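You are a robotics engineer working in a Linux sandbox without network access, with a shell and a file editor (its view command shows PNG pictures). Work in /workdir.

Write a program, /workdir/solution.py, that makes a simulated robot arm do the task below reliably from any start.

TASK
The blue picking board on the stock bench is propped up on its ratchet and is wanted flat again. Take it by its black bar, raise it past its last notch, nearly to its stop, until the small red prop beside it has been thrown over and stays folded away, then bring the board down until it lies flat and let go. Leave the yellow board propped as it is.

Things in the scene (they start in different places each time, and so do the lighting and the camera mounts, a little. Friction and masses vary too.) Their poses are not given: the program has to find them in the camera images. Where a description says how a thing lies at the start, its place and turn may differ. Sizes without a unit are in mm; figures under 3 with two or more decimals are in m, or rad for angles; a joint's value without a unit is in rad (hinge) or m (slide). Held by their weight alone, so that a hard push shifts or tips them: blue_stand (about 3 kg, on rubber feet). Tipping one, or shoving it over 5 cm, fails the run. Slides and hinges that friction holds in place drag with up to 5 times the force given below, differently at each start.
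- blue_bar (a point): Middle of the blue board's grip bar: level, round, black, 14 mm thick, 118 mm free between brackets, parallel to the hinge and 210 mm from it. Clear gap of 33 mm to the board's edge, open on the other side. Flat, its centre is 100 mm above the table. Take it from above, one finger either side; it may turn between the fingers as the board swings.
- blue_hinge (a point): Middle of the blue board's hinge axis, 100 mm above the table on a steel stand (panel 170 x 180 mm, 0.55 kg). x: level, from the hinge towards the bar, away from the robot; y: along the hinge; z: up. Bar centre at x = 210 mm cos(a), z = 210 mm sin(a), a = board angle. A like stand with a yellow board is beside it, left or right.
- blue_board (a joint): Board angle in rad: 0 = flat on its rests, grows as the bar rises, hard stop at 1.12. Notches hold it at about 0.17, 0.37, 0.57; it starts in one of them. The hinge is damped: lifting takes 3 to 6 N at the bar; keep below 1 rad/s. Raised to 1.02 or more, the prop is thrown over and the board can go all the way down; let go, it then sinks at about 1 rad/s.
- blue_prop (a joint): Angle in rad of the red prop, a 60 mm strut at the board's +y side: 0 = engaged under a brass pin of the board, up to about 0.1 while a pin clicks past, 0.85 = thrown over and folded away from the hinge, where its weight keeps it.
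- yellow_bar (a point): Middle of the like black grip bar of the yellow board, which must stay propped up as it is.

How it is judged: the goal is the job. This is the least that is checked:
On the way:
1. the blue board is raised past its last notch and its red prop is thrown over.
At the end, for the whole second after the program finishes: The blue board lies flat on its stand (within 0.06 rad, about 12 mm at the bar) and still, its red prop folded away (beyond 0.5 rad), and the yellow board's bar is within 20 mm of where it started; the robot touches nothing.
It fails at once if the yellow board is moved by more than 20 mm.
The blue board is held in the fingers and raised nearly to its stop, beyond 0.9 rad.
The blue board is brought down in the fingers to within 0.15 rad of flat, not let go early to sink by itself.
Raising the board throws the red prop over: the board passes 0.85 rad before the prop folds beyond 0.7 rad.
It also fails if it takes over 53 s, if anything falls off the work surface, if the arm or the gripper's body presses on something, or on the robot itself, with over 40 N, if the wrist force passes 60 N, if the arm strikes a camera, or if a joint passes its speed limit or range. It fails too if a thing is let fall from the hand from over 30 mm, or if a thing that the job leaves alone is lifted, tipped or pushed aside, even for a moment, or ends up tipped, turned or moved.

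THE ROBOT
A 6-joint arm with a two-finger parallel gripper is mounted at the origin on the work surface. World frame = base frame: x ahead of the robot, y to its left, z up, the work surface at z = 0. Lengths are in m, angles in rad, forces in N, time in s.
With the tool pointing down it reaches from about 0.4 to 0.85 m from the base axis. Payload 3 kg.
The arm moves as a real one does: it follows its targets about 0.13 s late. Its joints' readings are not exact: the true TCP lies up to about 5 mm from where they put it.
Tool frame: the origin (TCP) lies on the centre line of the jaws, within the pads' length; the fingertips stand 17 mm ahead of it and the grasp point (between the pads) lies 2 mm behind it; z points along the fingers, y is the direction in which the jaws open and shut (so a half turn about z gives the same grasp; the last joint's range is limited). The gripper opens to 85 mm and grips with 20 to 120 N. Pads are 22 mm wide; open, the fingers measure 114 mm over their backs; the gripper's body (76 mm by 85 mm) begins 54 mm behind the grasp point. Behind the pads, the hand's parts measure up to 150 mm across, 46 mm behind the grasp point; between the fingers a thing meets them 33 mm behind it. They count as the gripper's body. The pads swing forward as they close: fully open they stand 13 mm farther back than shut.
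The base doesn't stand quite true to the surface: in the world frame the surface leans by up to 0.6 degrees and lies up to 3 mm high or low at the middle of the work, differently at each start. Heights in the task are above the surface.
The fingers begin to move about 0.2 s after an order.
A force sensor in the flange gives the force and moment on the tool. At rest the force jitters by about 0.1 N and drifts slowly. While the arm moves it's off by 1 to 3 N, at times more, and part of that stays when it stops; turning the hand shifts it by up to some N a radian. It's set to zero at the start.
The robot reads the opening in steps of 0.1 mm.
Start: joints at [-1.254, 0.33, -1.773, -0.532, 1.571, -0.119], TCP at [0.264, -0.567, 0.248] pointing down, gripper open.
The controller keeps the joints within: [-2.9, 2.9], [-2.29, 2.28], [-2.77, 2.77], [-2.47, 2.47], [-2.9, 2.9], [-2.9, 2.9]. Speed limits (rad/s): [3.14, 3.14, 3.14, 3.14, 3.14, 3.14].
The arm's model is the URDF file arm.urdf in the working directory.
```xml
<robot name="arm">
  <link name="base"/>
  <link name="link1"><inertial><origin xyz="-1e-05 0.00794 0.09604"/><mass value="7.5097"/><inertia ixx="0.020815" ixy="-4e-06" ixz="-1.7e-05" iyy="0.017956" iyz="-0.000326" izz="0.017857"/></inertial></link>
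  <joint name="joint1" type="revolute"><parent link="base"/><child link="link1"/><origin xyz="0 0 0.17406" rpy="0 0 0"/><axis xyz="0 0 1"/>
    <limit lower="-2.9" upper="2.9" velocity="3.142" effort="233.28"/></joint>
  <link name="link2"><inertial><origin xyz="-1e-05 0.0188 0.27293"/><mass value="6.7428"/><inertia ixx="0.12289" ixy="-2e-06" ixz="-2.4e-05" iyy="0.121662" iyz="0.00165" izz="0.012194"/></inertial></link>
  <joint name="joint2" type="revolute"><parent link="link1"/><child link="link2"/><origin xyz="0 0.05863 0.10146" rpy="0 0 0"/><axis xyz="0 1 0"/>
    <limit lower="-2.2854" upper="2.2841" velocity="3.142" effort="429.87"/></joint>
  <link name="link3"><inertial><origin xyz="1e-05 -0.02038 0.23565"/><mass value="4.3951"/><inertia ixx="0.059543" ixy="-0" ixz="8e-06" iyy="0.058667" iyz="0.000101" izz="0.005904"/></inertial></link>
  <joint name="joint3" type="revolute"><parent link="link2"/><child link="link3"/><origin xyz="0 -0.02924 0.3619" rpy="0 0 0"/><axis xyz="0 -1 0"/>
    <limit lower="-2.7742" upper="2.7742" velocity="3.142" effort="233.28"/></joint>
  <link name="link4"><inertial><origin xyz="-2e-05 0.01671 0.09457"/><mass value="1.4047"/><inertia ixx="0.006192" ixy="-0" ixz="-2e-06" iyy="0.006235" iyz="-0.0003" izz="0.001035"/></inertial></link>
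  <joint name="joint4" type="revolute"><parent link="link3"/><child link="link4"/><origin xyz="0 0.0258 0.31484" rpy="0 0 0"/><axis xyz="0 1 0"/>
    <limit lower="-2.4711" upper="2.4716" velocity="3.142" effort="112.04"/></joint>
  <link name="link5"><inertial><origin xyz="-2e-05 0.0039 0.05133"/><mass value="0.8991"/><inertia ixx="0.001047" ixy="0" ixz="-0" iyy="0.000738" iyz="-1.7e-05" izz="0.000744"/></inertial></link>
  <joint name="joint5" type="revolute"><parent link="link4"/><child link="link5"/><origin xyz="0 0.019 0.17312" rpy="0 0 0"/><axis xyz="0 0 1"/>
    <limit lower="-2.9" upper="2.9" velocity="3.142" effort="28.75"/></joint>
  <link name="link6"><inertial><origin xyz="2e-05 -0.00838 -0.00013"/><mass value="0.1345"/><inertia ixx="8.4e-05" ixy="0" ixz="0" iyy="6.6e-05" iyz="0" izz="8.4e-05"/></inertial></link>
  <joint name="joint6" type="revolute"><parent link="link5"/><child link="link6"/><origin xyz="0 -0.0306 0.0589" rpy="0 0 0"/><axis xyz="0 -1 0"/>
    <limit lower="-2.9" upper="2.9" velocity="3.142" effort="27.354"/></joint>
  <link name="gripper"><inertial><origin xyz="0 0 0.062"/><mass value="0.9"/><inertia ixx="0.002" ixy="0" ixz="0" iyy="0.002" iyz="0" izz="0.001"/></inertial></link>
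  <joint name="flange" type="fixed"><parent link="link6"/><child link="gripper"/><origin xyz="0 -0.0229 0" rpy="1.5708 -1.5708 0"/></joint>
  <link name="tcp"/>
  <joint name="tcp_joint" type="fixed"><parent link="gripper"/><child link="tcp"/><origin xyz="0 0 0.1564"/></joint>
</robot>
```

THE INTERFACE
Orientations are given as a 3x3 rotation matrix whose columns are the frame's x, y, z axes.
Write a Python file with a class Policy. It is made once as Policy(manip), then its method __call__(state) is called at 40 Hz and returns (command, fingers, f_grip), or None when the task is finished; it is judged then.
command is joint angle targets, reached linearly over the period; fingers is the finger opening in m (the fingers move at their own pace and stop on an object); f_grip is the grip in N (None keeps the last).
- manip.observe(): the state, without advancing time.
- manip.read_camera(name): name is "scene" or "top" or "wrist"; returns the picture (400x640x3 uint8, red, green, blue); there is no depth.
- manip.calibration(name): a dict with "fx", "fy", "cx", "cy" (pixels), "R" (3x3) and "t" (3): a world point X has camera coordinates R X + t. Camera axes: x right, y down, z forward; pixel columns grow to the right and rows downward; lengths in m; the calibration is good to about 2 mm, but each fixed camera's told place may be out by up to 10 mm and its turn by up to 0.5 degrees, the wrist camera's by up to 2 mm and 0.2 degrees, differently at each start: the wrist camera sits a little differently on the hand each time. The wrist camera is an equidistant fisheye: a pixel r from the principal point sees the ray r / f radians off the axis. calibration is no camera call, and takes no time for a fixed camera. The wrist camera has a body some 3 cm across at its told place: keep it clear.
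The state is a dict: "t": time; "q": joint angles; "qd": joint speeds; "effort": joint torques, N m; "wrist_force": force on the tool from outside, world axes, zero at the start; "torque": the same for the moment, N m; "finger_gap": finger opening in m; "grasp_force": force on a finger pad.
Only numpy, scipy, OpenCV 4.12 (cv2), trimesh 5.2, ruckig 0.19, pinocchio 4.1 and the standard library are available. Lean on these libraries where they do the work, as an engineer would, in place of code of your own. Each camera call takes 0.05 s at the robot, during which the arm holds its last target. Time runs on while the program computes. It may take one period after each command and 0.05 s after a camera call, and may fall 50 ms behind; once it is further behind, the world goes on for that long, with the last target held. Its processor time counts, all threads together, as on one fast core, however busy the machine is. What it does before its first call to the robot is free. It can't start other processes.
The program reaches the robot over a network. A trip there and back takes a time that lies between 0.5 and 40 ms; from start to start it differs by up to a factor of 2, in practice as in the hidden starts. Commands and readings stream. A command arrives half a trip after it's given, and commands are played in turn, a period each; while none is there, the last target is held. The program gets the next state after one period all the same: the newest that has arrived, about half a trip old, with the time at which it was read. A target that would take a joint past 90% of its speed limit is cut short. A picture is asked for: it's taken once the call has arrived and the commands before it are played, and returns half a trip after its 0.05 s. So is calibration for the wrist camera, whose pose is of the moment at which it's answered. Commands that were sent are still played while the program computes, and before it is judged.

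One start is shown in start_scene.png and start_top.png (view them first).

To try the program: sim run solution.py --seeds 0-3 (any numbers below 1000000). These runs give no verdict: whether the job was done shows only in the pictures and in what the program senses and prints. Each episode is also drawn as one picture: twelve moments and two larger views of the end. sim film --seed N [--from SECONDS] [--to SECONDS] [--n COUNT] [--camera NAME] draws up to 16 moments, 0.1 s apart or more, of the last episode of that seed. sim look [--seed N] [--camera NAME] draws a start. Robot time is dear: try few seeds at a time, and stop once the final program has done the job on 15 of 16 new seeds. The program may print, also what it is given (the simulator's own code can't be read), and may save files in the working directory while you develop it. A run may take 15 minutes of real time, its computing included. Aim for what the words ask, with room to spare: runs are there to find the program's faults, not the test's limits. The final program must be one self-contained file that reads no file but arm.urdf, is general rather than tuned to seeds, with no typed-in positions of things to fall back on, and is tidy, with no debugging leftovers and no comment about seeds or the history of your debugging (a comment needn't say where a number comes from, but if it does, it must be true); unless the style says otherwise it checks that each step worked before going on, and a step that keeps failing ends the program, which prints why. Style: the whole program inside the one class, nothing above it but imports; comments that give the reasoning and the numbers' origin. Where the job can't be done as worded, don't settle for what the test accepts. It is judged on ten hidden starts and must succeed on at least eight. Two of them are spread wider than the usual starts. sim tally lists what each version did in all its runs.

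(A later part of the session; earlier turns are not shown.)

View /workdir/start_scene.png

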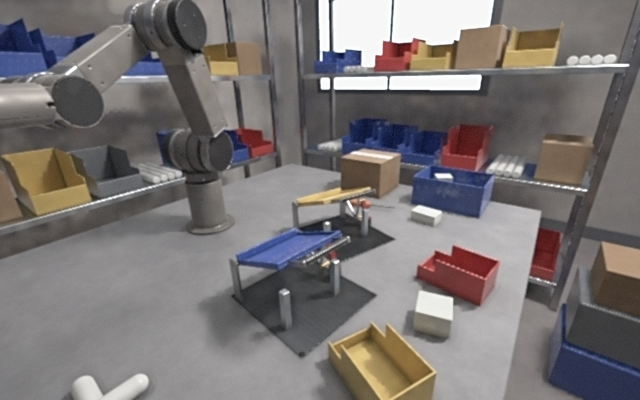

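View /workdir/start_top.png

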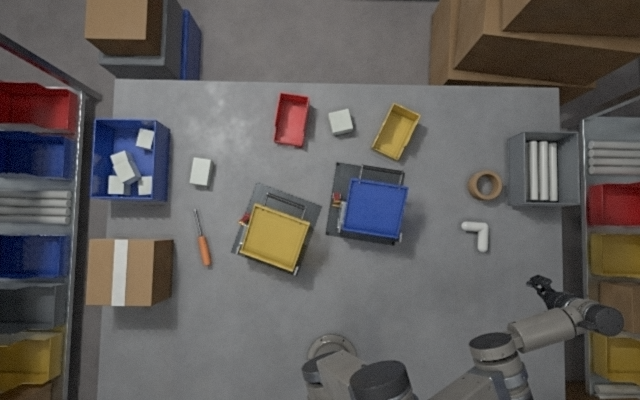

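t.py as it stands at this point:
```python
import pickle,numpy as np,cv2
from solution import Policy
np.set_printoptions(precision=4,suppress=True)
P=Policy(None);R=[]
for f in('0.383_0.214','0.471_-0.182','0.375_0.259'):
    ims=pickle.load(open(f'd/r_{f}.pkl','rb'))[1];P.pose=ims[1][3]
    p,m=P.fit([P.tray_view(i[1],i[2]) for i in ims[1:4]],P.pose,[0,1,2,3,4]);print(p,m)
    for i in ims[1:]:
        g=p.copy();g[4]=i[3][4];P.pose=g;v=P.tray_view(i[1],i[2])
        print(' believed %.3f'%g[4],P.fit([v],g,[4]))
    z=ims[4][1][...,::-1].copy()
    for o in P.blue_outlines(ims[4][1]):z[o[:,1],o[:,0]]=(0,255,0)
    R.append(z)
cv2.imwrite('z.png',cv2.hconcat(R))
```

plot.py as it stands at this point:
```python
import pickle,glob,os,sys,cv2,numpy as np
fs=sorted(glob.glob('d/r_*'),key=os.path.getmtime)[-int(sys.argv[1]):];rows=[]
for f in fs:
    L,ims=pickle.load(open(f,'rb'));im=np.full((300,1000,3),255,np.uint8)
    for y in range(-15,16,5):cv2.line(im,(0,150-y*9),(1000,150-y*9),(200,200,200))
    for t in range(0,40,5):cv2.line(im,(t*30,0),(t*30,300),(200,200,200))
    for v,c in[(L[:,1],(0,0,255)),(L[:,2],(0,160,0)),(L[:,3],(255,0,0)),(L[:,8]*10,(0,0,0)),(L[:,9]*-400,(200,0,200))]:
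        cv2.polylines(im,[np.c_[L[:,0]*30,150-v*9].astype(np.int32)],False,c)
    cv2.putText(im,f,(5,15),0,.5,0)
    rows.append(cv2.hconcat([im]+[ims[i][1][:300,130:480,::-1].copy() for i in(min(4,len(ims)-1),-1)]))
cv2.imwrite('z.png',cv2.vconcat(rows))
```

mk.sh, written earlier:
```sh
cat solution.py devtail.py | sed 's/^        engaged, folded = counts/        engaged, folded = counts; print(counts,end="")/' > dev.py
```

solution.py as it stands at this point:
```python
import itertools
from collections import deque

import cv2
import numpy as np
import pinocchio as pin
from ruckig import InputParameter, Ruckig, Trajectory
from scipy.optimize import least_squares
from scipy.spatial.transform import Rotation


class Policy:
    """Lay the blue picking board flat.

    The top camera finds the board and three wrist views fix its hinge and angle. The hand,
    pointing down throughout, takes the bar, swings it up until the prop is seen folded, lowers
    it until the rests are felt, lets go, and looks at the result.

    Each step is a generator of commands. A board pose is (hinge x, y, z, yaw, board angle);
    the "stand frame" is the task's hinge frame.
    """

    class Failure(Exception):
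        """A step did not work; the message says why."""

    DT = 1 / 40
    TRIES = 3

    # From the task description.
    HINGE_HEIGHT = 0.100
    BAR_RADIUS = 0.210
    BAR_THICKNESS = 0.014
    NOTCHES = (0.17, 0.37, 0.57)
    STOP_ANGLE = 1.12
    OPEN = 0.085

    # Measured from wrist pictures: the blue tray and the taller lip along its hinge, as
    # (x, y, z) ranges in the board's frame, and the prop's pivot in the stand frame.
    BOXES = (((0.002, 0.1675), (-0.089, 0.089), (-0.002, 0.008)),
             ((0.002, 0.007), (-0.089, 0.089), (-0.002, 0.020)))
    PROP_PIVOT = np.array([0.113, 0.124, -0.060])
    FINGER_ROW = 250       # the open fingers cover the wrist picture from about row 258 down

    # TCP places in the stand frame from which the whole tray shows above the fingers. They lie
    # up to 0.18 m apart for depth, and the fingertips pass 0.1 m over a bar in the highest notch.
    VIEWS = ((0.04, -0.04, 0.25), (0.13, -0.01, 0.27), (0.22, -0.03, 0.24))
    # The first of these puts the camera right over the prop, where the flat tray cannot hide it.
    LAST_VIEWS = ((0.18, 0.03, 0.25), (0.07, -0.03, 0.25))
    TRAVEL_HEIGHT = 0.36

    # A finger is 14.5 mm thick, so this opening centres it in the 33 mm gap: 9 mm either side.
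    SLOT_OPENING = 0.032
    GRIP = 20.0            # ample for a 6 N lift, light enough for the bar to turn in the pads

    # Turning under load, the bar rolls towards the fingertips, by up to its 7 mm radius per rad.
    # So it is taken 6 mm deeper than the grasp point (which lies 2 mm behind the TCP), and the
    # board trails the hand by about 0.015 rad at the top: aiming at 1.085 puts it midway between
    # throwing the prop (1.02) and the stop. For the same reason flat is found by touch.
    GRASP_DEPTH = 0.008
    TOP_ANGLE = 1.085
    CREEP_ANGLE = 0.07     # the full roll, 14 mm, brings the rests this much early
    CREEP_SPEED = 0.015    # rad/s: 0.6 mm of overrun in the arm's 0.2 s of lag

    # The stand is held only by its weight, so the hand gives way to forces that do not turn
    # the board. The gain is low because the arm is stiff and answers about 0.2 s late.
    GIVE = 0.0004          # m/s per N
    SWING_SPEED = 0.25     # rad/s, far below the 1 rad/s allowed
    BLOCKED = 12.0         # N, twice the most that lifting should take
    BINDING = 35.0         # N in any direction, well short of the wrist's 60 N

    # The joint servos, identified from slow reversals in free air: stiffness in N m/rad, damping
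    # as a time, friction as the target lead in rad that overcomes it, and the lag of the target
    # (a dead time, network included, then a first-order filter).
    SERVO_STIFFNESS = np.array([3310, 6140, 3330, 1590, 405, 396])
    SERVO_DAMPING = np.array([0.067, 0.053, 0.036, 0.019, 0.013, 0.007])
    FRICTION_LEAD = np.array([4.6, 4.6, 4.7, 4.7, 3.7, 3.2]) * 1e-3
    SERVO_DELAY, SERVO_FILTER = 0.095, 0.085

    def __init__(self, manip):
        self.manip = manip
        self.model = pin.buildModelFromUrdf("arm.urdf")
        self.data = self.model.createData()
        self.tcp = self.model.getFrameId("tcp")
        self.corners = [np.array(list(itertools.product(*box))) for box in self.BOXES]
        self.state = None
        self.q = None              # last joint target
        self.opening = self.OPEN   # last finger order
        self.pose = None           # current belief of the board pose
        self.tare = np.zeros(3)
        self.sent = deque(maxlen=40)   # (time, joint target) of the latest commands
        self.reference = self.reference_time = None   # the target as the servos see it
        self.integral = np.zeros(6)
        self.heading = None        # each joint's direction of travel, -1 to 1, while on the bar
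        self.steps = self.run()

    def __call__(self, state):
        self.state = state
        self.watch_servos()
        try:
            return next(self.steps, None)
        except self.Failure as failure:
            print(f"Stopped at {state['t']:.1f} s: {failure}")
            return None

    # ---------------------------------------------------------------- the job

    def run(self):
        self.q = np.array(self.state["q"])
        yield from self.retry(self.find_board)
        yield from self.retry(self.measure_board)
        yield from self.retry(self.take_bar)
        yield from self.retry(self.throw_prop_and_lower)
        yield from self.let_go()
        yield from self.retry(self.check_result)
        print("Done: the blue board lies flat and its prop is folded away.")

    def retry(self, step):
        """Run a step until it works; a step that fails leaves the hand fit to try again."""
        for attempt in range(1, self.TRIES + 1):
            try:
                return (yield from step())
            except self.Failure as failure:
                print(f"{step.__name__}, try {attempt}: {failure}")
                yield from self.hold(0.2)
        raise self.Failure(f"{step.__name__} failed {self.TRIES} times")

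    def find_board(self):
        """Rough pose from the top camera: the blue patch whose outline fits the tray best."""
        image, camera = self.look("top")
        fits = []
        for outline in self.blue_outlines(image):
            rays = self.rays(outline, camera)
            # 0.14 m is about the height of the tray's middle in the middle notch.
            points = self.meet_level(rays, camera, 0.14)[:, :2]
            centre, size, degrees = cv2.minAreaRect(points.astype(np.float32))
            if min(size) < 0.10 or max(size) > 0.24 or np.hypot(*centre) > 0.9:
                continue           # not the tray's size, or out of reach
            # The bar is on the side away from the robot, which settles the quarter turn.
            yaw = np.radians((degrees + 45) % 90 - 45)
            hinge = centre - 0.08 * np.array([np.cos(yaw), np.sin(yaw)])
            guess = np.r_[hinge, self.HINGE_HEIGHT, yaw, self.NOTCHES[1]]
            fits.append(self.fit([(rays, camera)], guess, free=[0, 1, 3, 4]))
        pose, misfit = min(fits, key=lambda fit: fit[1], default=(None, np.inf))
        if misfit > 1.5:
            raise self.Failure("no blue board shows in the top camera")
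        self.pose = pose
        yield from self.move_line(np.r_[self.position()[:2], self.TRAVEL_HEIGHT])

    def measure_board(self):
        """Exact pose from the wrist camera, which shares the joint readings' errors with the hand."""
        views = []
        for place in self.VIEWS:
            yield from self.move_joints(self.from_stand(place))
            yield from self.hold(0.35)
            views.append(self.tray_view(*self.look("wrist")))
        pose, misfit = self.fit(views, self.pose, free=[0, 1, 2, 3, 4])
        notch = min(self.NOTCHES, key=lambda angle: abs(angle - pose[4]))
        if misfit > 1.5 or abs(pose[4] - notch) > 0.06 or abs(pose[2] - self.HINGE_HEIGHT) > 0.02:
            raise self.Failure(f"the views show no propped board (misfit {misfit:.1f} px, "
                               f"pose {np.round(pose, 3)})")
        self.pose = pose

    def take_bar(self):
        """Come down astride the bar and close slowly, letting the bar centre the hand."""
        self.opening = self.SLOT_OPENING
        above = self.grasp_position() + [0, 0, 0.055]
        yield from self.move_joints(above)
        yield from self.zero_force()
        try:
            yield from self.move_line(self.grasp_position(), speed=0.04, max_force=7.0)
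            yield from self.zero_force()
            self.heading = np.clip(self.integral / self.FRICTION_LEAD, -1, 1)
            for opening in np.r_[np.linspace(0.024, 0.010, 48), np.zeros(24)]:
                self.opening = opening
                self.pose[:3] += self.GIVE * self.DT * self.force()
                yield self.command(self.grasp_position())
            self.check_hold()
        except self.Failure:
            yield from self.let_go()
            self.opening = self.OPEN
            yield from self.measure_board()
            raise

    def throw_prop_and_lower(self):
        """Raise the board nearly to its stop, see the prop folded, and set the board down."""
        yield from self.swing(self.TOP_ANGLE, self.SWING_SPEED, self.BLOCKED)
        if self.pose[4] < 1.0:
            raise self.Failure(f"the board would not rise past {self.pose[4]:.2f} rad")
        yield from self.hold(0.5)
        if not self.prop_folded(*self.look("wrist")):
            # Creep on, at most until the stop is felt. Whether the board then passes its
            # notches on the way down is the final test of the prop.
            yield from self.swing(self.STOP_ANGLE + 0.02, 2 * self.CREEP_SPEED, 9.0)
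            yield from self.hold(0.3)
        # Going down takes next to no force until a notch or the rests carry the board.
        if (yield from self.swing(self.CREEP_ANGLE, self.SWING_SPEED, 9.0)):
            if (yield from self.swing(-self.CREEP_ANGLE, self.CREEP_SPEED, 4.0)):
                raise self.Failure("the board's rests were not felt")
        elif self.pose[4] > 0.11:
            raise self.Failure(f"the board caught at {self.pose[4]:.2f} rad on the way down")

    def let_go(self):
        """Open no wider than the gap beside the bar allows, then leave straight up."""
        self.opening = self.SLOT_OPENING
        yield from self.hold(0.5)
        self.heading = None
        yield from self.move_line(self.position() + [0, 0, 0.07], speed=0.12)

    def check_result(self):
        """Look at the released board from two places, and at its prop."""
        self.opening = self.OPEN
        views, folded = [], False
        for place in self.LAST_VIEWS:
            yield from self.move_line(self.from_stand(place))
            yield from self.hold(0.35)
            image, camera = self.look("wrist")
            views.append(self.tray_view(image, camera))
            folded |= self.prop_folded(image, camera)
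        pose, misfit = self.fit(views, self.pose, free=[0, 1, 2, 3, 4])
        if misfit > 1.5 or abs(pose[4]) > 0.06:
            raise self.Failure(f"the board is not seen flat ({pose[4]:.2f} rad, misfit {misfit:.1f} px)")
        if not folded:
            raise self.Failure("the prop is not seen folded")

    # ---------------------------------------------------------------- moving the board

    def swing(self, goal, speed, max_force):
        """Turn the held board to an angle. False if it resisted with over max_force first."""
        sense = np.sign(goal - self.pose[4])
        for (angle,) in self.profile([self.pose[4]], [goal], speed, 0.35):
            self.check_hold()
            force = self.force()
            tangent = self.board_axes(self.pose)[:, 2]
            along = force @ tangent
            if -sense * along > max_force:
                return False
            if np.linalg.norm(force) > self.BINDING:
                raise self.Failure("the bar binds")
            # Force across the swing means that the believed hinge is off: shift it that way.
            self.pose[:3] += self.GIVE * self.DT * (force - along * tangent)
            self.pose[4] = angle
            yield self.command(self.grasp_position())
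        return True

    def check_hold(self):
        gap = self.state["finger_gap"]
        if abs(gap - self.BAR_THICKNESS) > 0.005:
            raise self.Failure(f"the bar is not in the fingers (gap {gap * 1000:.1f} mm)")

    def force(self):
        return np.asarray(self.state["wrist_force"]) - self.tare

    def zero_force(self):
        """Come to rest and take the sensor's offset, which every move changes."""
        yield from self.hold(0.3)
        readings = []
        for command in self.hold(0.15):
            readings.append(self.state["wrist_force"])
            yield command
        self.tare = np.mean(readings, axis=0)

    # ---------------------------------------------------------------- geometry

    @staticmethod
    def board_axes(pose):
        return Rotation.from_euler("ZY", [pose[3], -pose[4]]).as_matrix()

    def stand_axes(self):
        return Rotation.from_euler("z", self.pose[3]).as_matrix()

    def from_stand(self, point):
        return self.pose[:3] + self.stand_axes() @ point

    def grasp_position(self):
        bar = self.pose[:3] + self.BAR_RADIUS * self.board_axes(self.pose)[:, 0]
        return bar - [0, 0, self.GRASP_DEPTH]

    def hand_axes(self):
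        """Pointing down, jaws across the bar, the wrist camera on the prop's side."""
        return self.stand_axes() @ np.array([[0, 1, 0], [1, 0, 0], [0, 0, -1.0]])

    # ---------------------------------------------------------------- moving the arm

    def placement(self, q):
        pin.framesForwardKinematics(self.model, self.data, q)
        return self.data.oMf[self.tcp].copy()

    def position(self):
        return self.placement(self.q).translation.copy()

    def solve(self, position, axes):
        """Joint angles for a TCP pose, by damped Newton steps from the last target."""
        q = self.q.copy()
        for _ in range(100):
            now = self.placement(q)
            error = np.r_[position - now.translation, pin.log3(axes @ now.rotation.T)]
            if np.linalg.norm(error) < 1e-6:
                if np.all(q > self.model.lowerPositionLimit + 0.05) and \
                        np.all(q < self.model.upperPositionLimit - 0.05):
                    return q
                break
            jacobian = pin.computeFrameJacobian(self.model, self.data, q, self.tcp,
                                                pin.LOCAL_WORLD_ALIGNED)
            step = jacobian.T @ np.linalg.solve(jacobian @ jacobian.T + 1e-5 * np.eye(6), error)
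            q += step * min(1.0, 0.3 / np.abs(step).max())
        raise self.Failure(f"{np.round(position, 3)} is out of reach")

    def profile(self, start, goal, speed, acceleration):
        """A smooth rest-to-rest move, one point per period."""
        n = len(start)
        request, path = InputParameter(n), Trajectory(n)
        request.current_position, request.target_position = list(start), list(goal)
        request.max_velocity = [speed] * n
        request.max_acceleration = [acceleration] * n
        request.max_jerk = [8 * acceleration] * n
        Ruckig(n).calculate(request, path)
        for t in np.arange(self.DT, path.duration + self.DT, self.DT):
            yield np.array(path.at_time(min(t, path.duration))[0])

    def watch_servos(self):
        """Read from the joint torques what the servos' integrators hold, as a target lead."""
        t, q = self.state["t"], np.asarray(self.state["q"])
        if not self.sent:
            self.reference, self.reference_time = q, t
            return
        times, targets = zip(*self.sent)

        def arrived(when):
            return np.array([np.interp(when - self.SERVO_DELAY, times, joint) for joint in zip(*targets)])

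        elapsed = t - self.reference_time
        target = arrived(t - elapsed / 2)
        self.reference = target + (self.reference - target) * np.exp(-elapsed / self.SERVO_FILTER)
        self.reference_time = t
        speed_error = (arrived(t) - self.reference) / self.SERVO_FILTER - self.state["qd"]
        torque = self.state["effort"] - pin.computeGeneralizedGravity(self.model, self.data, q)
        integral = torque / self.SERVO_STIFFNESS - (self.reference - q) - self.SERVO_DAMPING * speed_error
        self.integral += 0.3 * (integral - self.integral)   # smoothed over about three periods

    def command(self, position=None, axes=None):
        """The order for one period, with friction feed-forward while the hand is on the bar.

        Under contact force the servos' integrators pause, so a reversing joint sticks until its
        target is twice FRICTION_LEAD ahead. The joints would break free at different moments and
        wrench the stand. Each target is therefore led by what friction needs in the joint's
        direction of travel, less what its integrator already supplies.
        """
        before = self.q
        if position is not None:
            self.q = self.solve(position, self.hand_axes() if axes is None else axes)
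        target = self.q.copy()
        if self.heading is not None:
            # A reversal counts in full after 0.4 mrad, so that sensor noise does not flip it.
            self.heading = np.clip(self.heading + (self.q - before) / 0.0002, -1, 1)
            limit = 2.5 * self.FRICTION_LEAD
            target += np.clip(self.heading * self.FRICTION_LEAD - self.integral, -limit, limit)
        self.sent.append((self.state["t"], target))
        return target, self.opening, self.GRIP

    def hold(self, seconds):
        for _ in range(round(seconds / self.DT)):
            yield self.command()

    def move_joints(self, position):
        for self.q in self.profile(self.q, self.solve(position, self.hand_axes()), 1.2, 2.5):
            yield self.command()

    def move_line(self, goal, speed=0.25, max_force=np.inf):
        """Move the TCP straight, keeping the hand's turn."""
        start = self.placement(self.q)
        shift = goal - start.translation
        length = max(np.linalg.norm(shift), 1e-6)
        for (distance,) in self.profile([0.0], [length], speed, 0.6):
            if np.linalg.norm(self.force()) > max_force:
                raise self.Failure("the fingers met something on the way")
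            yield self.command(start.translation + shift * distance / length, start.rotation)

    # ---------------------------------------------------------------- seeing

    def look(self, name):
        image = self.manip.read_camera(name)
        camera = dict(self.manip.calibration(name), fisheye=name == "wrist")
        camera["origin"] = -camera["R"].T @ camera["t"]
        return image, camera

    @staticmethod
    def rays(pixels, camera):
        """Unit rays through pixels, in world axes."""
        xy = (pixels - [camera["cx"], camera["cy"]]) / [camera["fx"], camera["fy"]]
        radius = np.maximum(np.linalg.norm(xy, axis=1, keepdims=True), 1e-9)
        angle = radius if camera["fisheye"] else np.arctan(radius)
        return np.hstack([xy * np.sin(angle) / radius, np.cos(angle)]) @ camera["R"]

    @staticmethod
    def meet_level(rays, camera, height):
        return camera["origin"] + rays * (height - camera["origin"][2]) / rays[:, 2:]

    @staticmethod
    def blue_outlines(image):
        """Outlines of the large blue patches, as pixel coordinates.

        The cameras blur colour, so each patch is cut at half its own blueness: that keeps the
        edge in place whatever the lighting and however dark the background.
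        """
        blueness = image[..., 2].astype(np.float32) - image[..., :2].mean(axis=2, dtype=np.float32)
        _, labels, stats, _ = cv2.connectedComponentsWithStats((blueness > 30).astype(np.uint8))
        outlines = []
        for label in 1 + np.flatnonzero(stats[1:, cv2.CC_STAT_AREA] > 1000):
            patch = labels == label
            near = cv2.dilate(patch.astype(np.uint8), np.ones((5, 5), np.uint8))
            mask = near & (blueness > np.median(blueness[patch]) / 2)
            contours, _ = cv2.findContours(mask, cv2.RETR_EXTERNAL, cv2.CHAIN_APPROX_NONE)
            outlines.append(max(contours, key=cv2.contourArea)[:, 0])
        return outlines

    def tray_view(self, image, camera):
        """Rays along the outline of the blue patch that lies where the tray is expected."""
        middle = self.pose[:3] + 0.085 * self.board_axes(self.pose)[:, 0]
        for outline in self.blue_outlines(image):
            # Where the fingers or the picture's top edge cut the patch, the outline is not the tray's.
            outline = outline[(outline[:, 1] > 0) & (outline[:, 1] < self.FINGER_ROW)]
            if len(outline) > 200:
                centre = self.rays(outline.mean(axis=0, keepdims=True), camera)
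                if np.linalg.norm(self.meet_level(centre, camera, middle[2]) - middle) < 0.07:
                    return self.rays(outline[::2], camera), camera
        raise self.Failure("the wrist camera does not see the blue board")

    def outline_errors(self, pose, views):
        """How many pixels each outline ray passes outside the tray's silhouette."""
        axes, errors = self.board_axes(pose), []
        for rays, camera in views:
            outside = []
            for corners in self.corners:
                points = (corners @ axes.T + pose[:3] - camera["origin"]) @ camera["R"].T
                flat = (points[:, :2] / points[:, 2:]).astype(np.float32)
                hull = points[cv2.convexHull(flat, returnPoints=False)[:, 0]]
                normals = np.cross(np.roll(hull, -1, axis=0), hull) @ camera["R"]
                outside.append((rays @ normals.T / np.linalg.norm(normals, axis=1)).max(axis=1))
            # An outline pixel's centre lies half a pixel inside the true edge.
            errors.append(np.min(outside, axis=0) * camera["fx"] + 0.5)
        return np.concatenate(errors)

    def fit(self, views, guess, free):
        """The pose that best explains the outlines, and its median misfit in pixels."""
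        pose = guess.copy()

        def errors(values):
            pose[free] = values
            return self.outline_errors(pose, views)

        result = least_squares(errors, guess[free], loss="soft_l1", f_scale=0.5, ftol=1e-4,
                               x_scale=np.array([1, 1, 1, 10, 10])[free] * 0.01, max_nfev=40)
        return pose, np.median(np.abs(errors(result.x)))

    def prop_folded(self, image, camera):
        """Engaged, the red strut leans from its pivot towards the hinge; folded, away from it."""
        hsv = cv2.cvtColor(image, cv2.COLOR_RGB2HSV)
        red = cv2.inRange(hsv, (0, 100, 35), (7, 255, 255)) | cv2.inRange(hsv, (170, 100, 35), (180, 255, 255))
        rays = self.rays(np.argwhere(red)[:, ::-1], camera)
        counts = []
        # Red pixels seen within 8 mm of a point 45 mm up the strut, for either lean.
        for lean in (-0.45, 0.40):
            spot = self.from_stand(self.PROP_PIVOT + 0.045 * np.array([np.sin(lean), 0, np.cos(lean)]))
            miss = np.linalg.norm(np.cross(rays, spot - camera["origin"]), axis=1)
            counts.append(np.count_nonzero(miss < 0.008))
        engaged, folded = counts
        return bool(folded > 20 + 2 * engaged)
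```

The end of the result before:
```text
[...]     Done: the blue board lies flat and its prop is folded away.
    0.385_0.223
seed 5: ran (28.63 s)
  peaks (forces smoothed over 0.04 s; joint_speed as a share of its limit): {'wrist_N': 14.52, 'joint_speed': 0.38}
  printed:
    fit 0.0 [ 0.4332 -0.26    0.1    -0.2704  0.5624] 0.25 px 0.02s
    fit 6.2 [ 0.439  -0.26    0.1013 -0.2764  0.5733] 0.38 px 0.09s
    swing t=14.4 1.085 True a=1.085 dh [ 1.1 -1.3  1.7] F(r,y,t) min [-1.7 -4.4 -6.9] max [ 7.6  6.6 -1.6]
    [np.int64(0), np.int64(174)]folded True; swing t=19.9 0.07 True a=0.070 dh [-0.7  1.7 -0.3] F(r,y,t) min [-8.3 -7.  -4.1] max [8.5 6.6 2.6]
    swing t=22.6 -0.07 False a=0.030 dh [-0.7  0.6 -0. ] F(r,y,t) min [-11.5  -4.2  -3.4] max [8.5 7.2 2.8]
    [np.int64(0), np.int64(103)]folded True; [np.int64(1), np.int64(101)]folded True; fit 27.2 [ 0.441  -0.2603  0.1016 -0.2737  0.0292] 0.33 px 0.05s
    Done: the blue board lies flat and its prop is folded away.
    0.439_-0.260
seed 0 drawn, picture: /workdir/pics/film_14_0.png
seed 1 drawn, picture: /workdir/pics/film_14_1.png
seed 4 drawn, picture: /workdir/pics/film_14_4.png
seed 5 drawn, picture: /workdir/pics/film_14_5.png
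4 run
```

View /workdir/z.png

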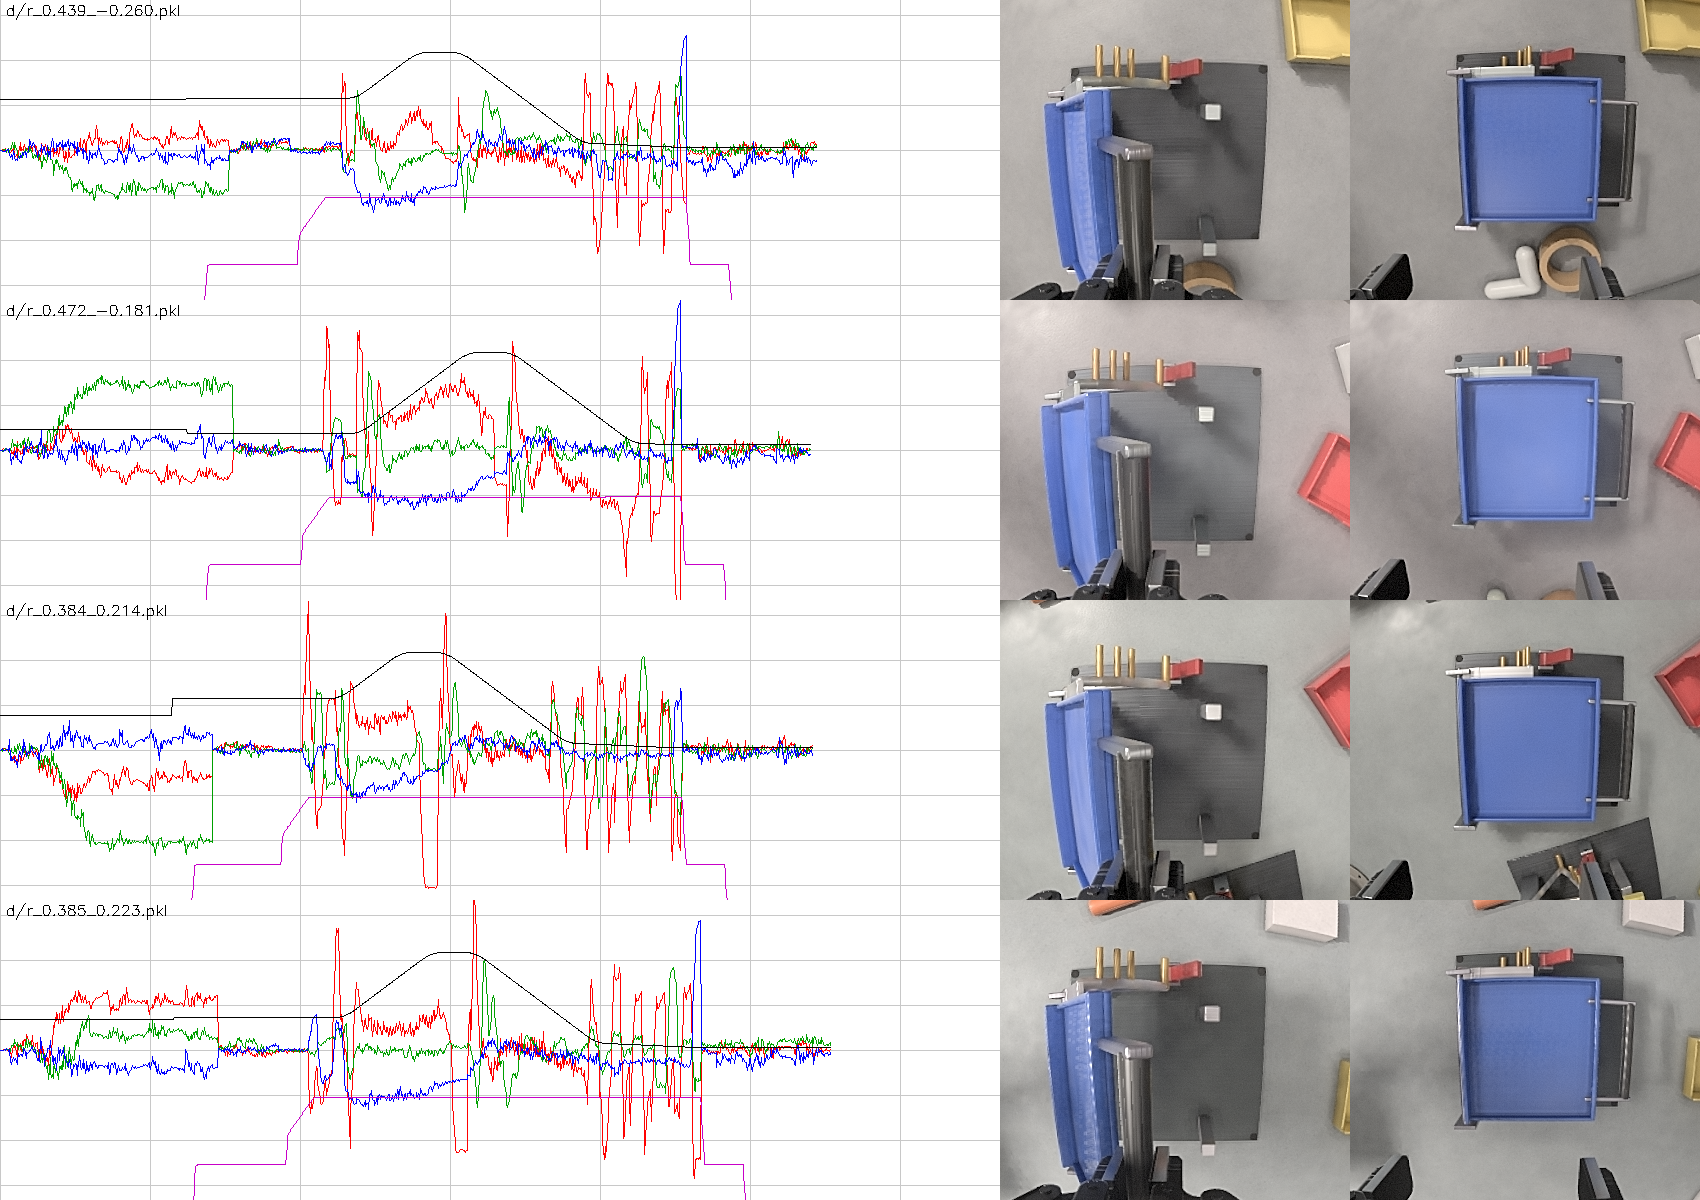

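```bash
cd /workdir; sim film --seed 1 --from 11.8 --to 22.4 --n 4 --camera scene;sim film --seed 1 --from 11.8 --to 22.4 --n 4 --camera wrist; python -c "
import cv2,glob,os
for f in sorted(glob.glob('pics/*'),key=os.path.getmtime)[-2:]:print(f,cv2.imread(f).shape)"
```

```text
picture: /workdir/pics/part_0_1.png
picture: /workdir/pics/part_1_1.png
pics/part_0_1.png (900, 1200, 3)
pics/part_1_1.png (900, 1200, 3)
```

View /workdir/pics/part_0_1.png

View /workdir/pics/part_1_1.png

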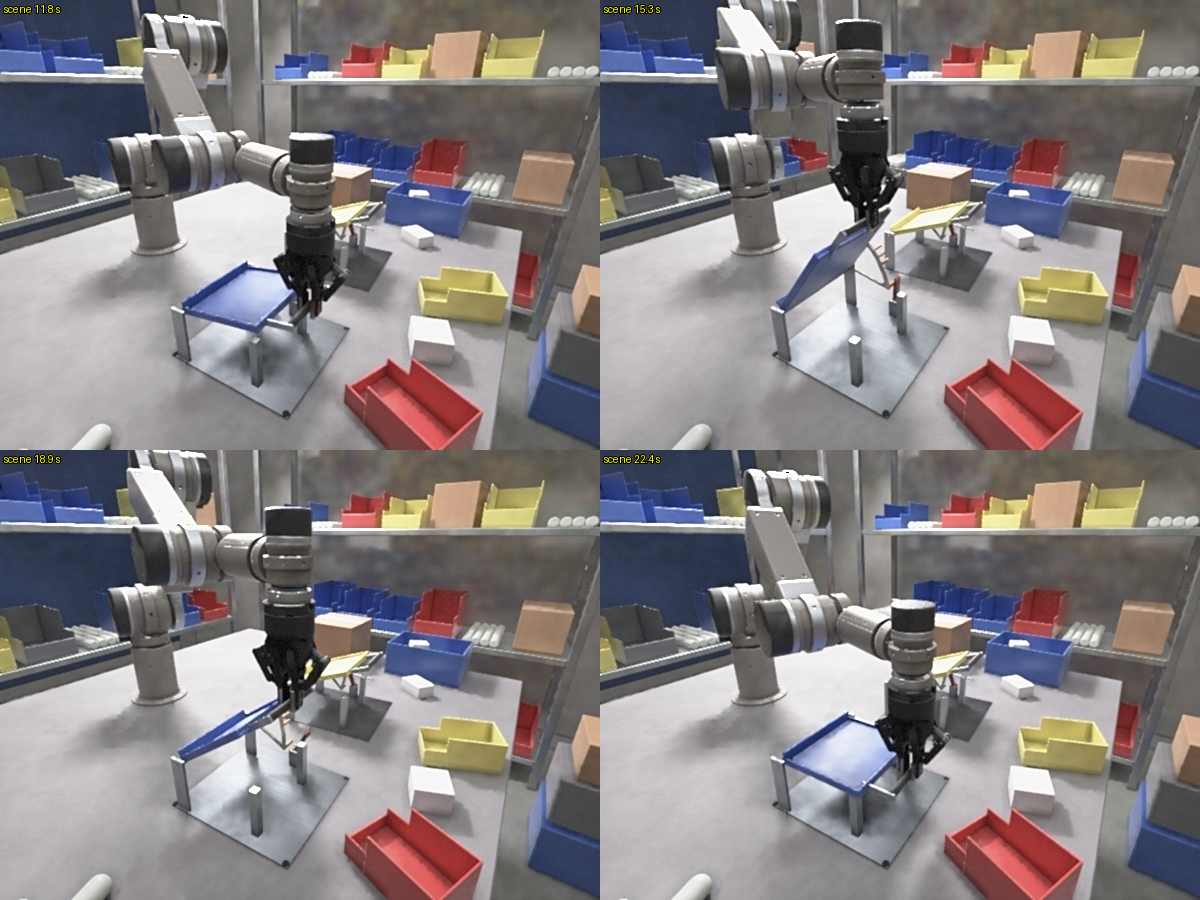

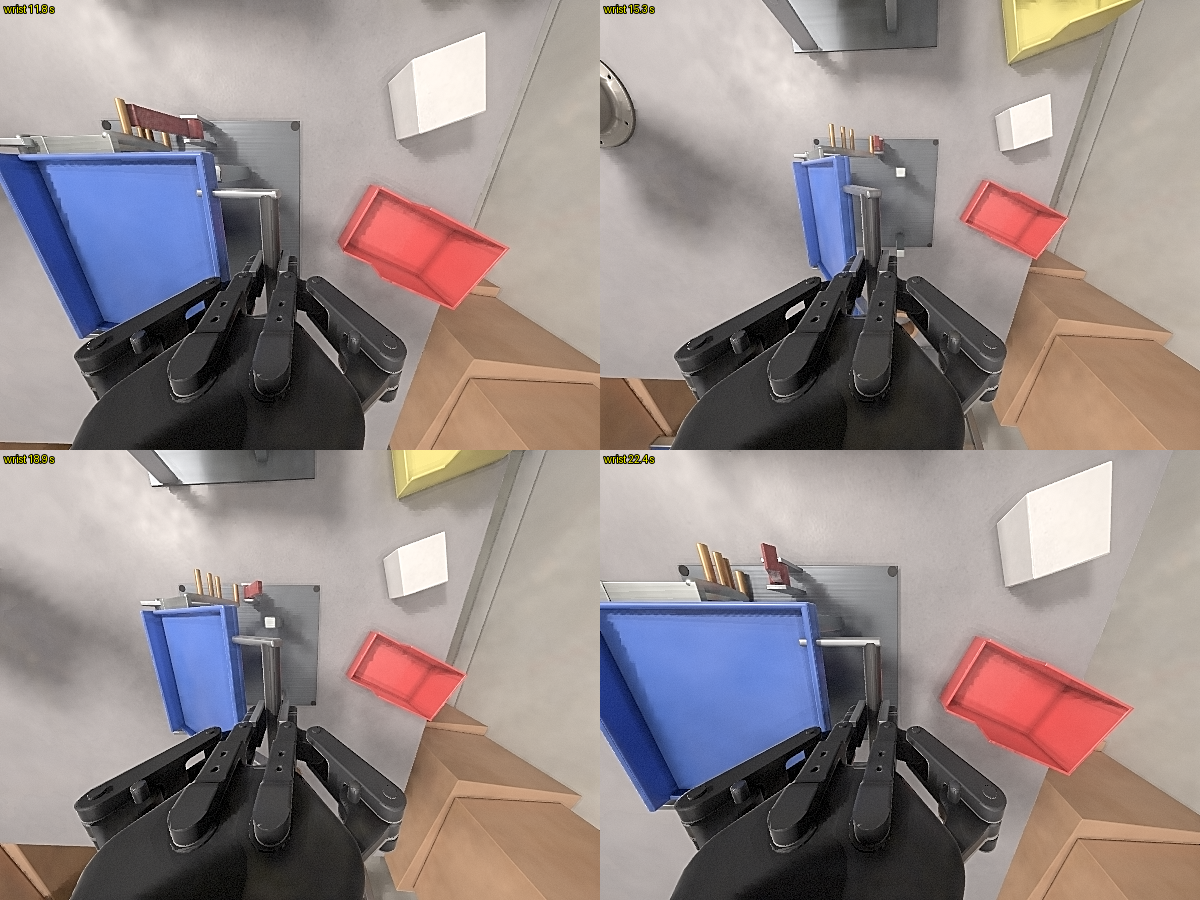

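```bash
cd /workdir; python -c "
import cv2
a=cv2.imread('pics/part_0_1.png');b=cv2.imread('pics/part_1_1.png')
f=lambda i,x,y:cv2.resize(cv2.convertScaleAbs(i[y-45:y+45,x-45:x+45],alpha=1.7),None,fx=6,fy=6,interpolation=cv2.INTER_CUBIC)
cv2.imwrite('z.png',cv2.vconcat([cv2.hconcat([f(a,305,305),f(a,870,215),f(a,908,770)]),cv2.hconcat([f(b,270,270),f(b,870,270),f(b,870,720)])]))"
```

View /workdir/z.png

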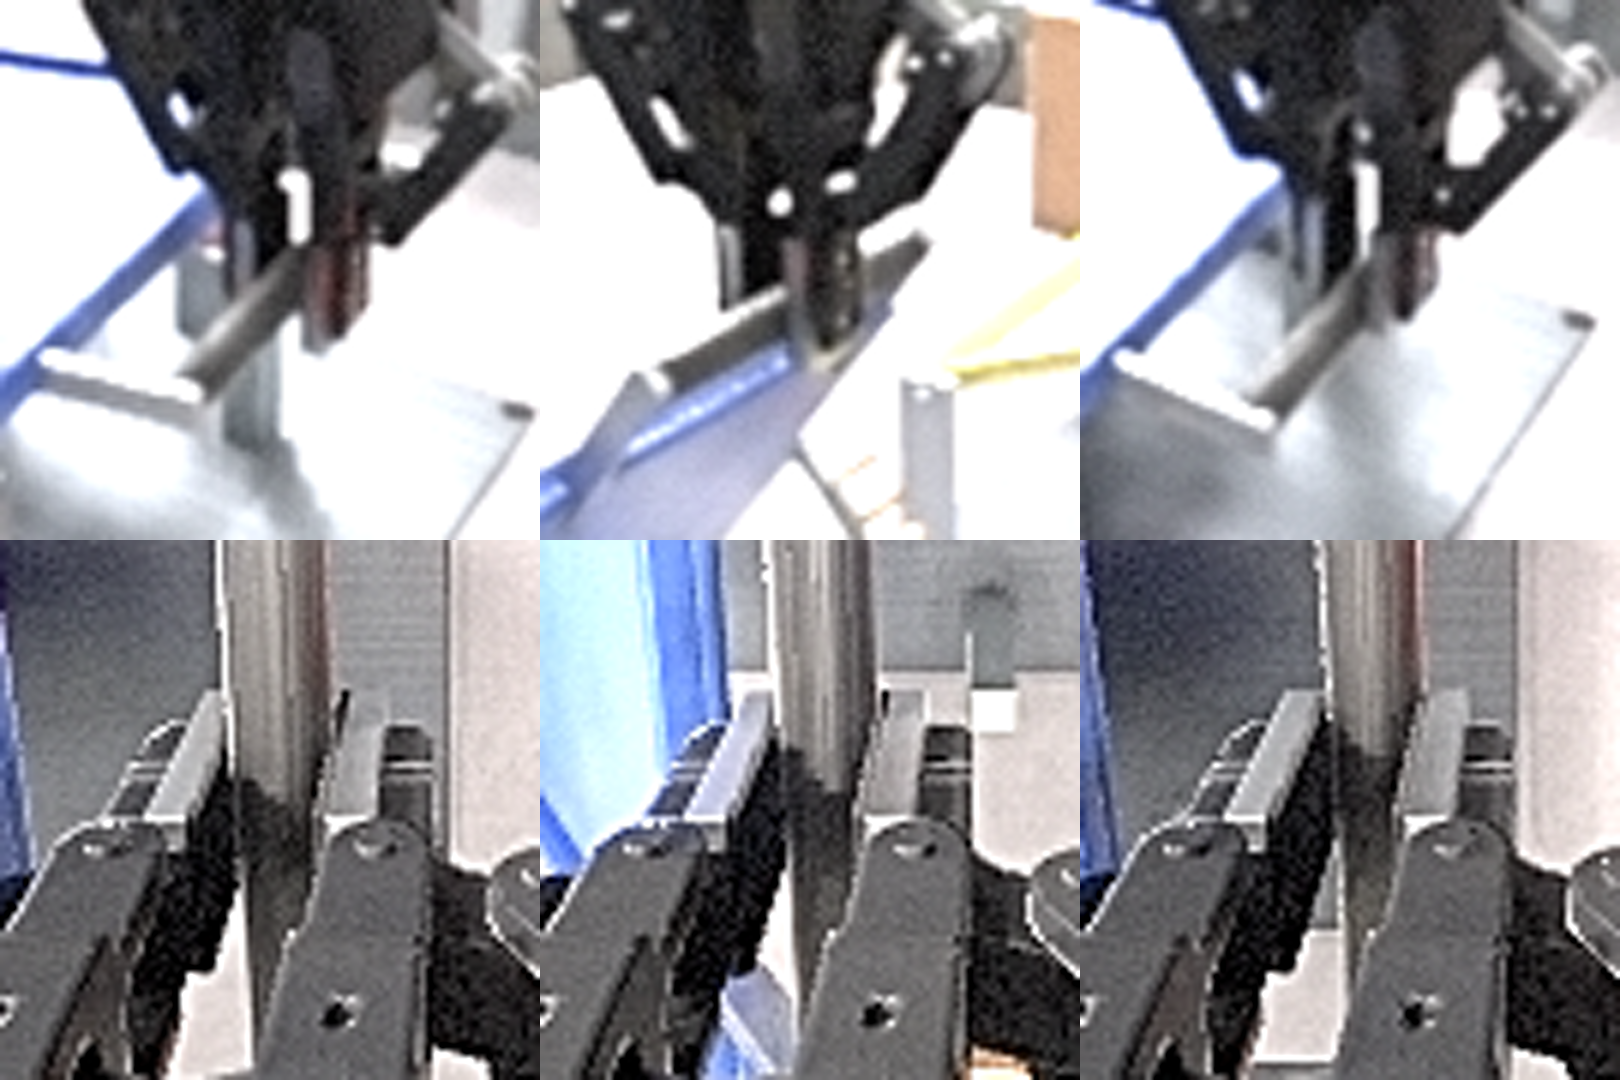

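```bash
cd /workdir; python - <<'E'
s=open('solution.py').read()
def rep(a,b):
    global s
    assert a in s,a
    s=s.replace(a,b)
rep("taken 6 mm deeper","taken 8 mm deeper");rep("GRASP_DEPTH = 0.008","GRASP_DEPTH = 0.010")
a=s.index("        hsv = cv2.cvtColor");b=s.index("        counts = []")
s=s[:a]+'''        red, green, blue = cv2.split(image.astype(np.float32))
        # Brass is reddish too, but has far more green than blue.
        mask = (red - green > 0.2 * red + 8) & (green - blue < 0.4 * (red - green))
        rays = self.rays(np.argwhere(mask)[:, ::-1], camera)
'''+s[b:]
rep('''    # the board. The gain is low because the arm is stiff and answers about 0.2 s late.
    GIVE = 0.0004          # m/s per N
''','''    # the board. The gain is low because the arm is stiff and answers about 0.2 s late; it is
    # lower still when creeping, where joints on the edge of sticking would make it hunt.
    GIVE = 0.0004          # m/s per N
    CREEP_GIVE = 0.00008
    FORCE_NOISE = 1.5      # N that are ignored: the sensor is off by 1 to 3 N on the move
''')
rep("self.pose[:3] += self.GIVE * self.DT * self.force()","self.give_way(self.force(), self.GIVE)")
rep('''            # Force across the swing means that the believed hinge is off: shift it that way.
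            self.pose[:3] += self.GIVE * self.DT * (force - along * tangent)
''','''            self.give_way(force - along * tangent, give)
''')
rep('''        sense = np.sign(goal - self.pose[4])
''','''        sense = np.sign(goal - self.pose[4])
        give = self.GIVE if speed == self.SWING_SPEED else self.CREEP_GIVE
''')
rep('''    def check_hold(self):''','''    def give_way(self, force, gain):
        """A force that does not turn the board means that the believed hinge is off: shift it."""
        size = np.linalg.norm(force)
        if size > self.FORCE_NOISE:
            self.pose[:3] += gain * self.DT * force * (1 - self.FORCE_NOISE / size)

    def check_hold(self):''')
rep('''    FRICTION_LEAD = np.array([4.6, 4.6, 4.7, 4.7, 3.7, 3.2]) * 1e-3
''','''    FRICTION_LEAD = np.array([4.7, 4.8, 4.9, 4.9, 3.8, 3.4]) * 1e-3
''')
rep("self.heading * self.FRICTION_LEAD - self.integral, -limit, limit)","0.9 * self.heading * self.FRICTION_LEAD - self.integral, -limit, limit)")
rep('''            limit = 2.5 * self.FRICTION_LEAD
''','''            # Nine tenths of the friction: too much of it would make the joints hunt.
            limit = 2.5 * self.FRICTION_LEAD
''')
open('solution.py','w').write(s)
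E
sh mk.sh; cat > t.py <<'E'
import pickle,numpy as np,glob
import dev
P=dev.Base(None)
for f in glob.glob('d/r_0*'):
    ims=pickle.load(open(f,'rb'))[1];P.pose=ims[1][3]
    P.pose,m=P.fit([P.tray_view(i[1],i[2]) for i in ims[1:4]],P.pose,[0,1,2,3,4])
    for i in ims[1:]:print(P.prop_folded(i[1],i[2]),end=' ')
    print()
E
python t.py | sed 's/np.int64//g'; sim run dev.py --seeds 0,1,6,7| sed 's/np.int64//g'; python plot.py 4
```

View /workdir/z.png

```text
[(41), (0)]False [(63), (0)]False [(98), (18)]False [(0), (150)]True [(0), (94)]True [(10), (100)]True 
[(45), (0)]False [(57), (0)]False [(101), (18)]False [(0), (159)]True [(0), (102)]True [(0), (106)]True 
[(91), (0)]False [(106), (0)]False [(116), (47)]False [(0), (177)]True [(0), (111)]True [(0), (107)]True 
[(66), (0)]False [(103), (0)]False [(118), (38)]False [(0), (174)]True [(0), (122)]True [(11), (112)]True 
[(76), (0)]False [(104), (0)]False [(115), (41)]False [(0), (164)]True 
[(53), (0)]False [(96), (0)]False [(106), (21)]False [(0), (163)]True [(0), (120)]True [(10), (111)]True 
[(71), (0)]False [(105), (0)]False [(114), (36)]False [(0), (173)]True [(0), (121)]True [(11), (115)]True 
seed 0: ran (28.78 s)
  peaks (forces smoothed over 0.04 s; joint_speed as a share of its limit): {'wrist_N': 16.22, 'joint_speed': 0.38}
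  printed:
    fit 0.0 [ 0.3796  0.2198  0.1    -0.2603  0.3784] 0.71 px 0.04s
    fit 5.7 [ 0.3839  0.214   0.1096 -0.2691  0.5694] 0.33 px 0.06s
    swing t=13.8 1.085 True a=1.085 dh [ 1.  -1.6  1.7] F(r,y,t) min [-3.8 -3.9 -5.3] max [ 6.7  5.2 -0.1]
    [(0), (186)]folded True; swing t=19.4 0.07 True a=0.070 dh [0.2 1.3 0.7] F(r,y,t) min [-7.6 -4.9 -3. ] max [8.9 7.5 2. ]
    swing t=22.7 -0.07 False a=0.021 dh [-0.5  0.  -0. ] F(r,y,t) min [-7.5 -2.3 -1.6] max [-1.2  0.4  2.8]
    [(0), (118)]folded True; [(15), (108)]folded True; fit 27.3 [ 0.3855  0.2135  0.1103 -0.2648  0.02  ] 0.27 px 0.05s
    Done: the blue board lies flat and its prop is folded away.
    0.384_0.214
seed 1: ran (28.52 s)
  peaks (forces smoothed over 0.04 s; joint_speed as a share of its limit): {'wrist_N': 15.9, 'joint_speed': 0.38}
  printed:
    fit 0.0 [ 0.466  -0.1665  0.1     0.0648  0.233 ] 0.32 px 0.03s
    fit 6.2 [ 0.4715 -0.1809  0.1069  0.0549  0.1819] 0.33 px 0.09s
    swing t=16.1 1.085 True a=1.085 dh [5.2 0.7 4.9] F(r,y,t) min [-4.6 -5.4 -6.8] max [11.9  7.6 -2.5]
    [(9), (81)]folded True; swing t=21.6 0.07 True a=0.070 dh [-4.7 -0.2 -1. ] F(r,y,t) min [-13.7  -5.4  -3. ] max [10.1  4.2  1.6]
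    swing t=22.6 -0.07 False a=0.056 dh [-0.2  0.  -0. ] F(r,y,t) min [-13.3  -5.1  -2.1] max [12.9  4.6  3.5]
    [(0), (90)]folded True; [(8), (84)]folded True; fit 27.1 [ 0.4714 -0.1809  0.1072  0.0549  0.0213] 0.29 px 0.06s
    Done: the blue board lies flat and its prop is folded away.
    0.472_-0.181
seed 6: ran (30.25 s)
  peaks (forces smoothed over 0.04 s; joint_speed as a share of its limit): {'wrist_N': 15.07, 'joint_speed': 0.38}
  printed:
    fit 0.0 [ 0.3623  0.2965  0.1    -0.2046  0.2296] 0.45 px 0.04s
    fit 5.9 [ 0.3658  0.3031  0.1128 -0.2089  0.1599] 0.38 px 0.09s
    swing t=15.8 1.085 True a=1.085 dh [ 2.3 -1.3  2.7] F(r,y,t) min [-8.2 -7.2 -5.9] max [11.9  7.2 -1.8]
    [(0), (159)]folded True; swing t=21.3 0.07 True a=0.070 dh [-1.4  0.6  0.5] F(r,y,t) min [-8.9 -2.8 -3.2] max [10.4  6.9  2.1]
    swing t=24.2 -0.07 False a=0.028 dh [-0.3 -0.1 -0. ] F(r,y,t) min [-6.4 -2.8 -0.6] max [0.3 1.3 3.5]
    [(0), (120)]folded True; [(7), (105)]folded True; fit 28.8 [ 0.3654  0.3029  0.1107 -0.2085  0.0108] 0.45 px 0.05s
    Done: the blue board lies flat and its prop is folded away.
    0.366_0.303
seed 7: ran (30.67 s)
  peaks (forces smoothed over 0.04 s; joint_speed as a share of its limit): {'wrist_N': 12.83, 'joint_speed': 0.38}
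  printed:
    fit 0.0 [ 0.4456 -0.269   0.1    -0.1801  0.366 ] 0.34 px 0.03s
    fit 6.3 [ 0.446  -0.2653  0.1069 -0.1912  0.3603] 0.28 px 0.07s
    swing t=15.4 1.085 True a=1.085 dh [ 1.2 -2.   1.5] F(r,y,t) min [-3.8 -7.2 -5.7] max [ 6.2  3.  -2.7]
    [(0), (184)]folded True; swing t=20.9 0.07 True a=0.070 dh [0.8 0.8 0.4] F(r,y,t) min [-3.  -6.4 -3.4] max [8.8 6.4 0.9]
    swing t=24.6 -0.07 False a=0.016 dh [-0.3  0.6 -0. ] F(r,y,t) min [-10.3  -1.1  -2.1] max [9.7 5.5 3.8]
    [(0), (116)]folded True; [(4), (105)]folded True; fit 29.2 [ 0.4481 -0.2659  0.1067 -0.1894  0.0105] 0.27 px 0.05s
    Done: the blue board lies flat and its prop is folded away.
    0.446_-0.265
seed 0 drawn, picture: /workdir/pics/film_18_0.png
seed 1 drawn, picture: /workdir/pics/film_18_1.png
seed 6 drawn, picture: /workdir/pics/film_18_6.png
seed 7 drawn, picture: /workdir/pics/film_18_7.png
4 run
```

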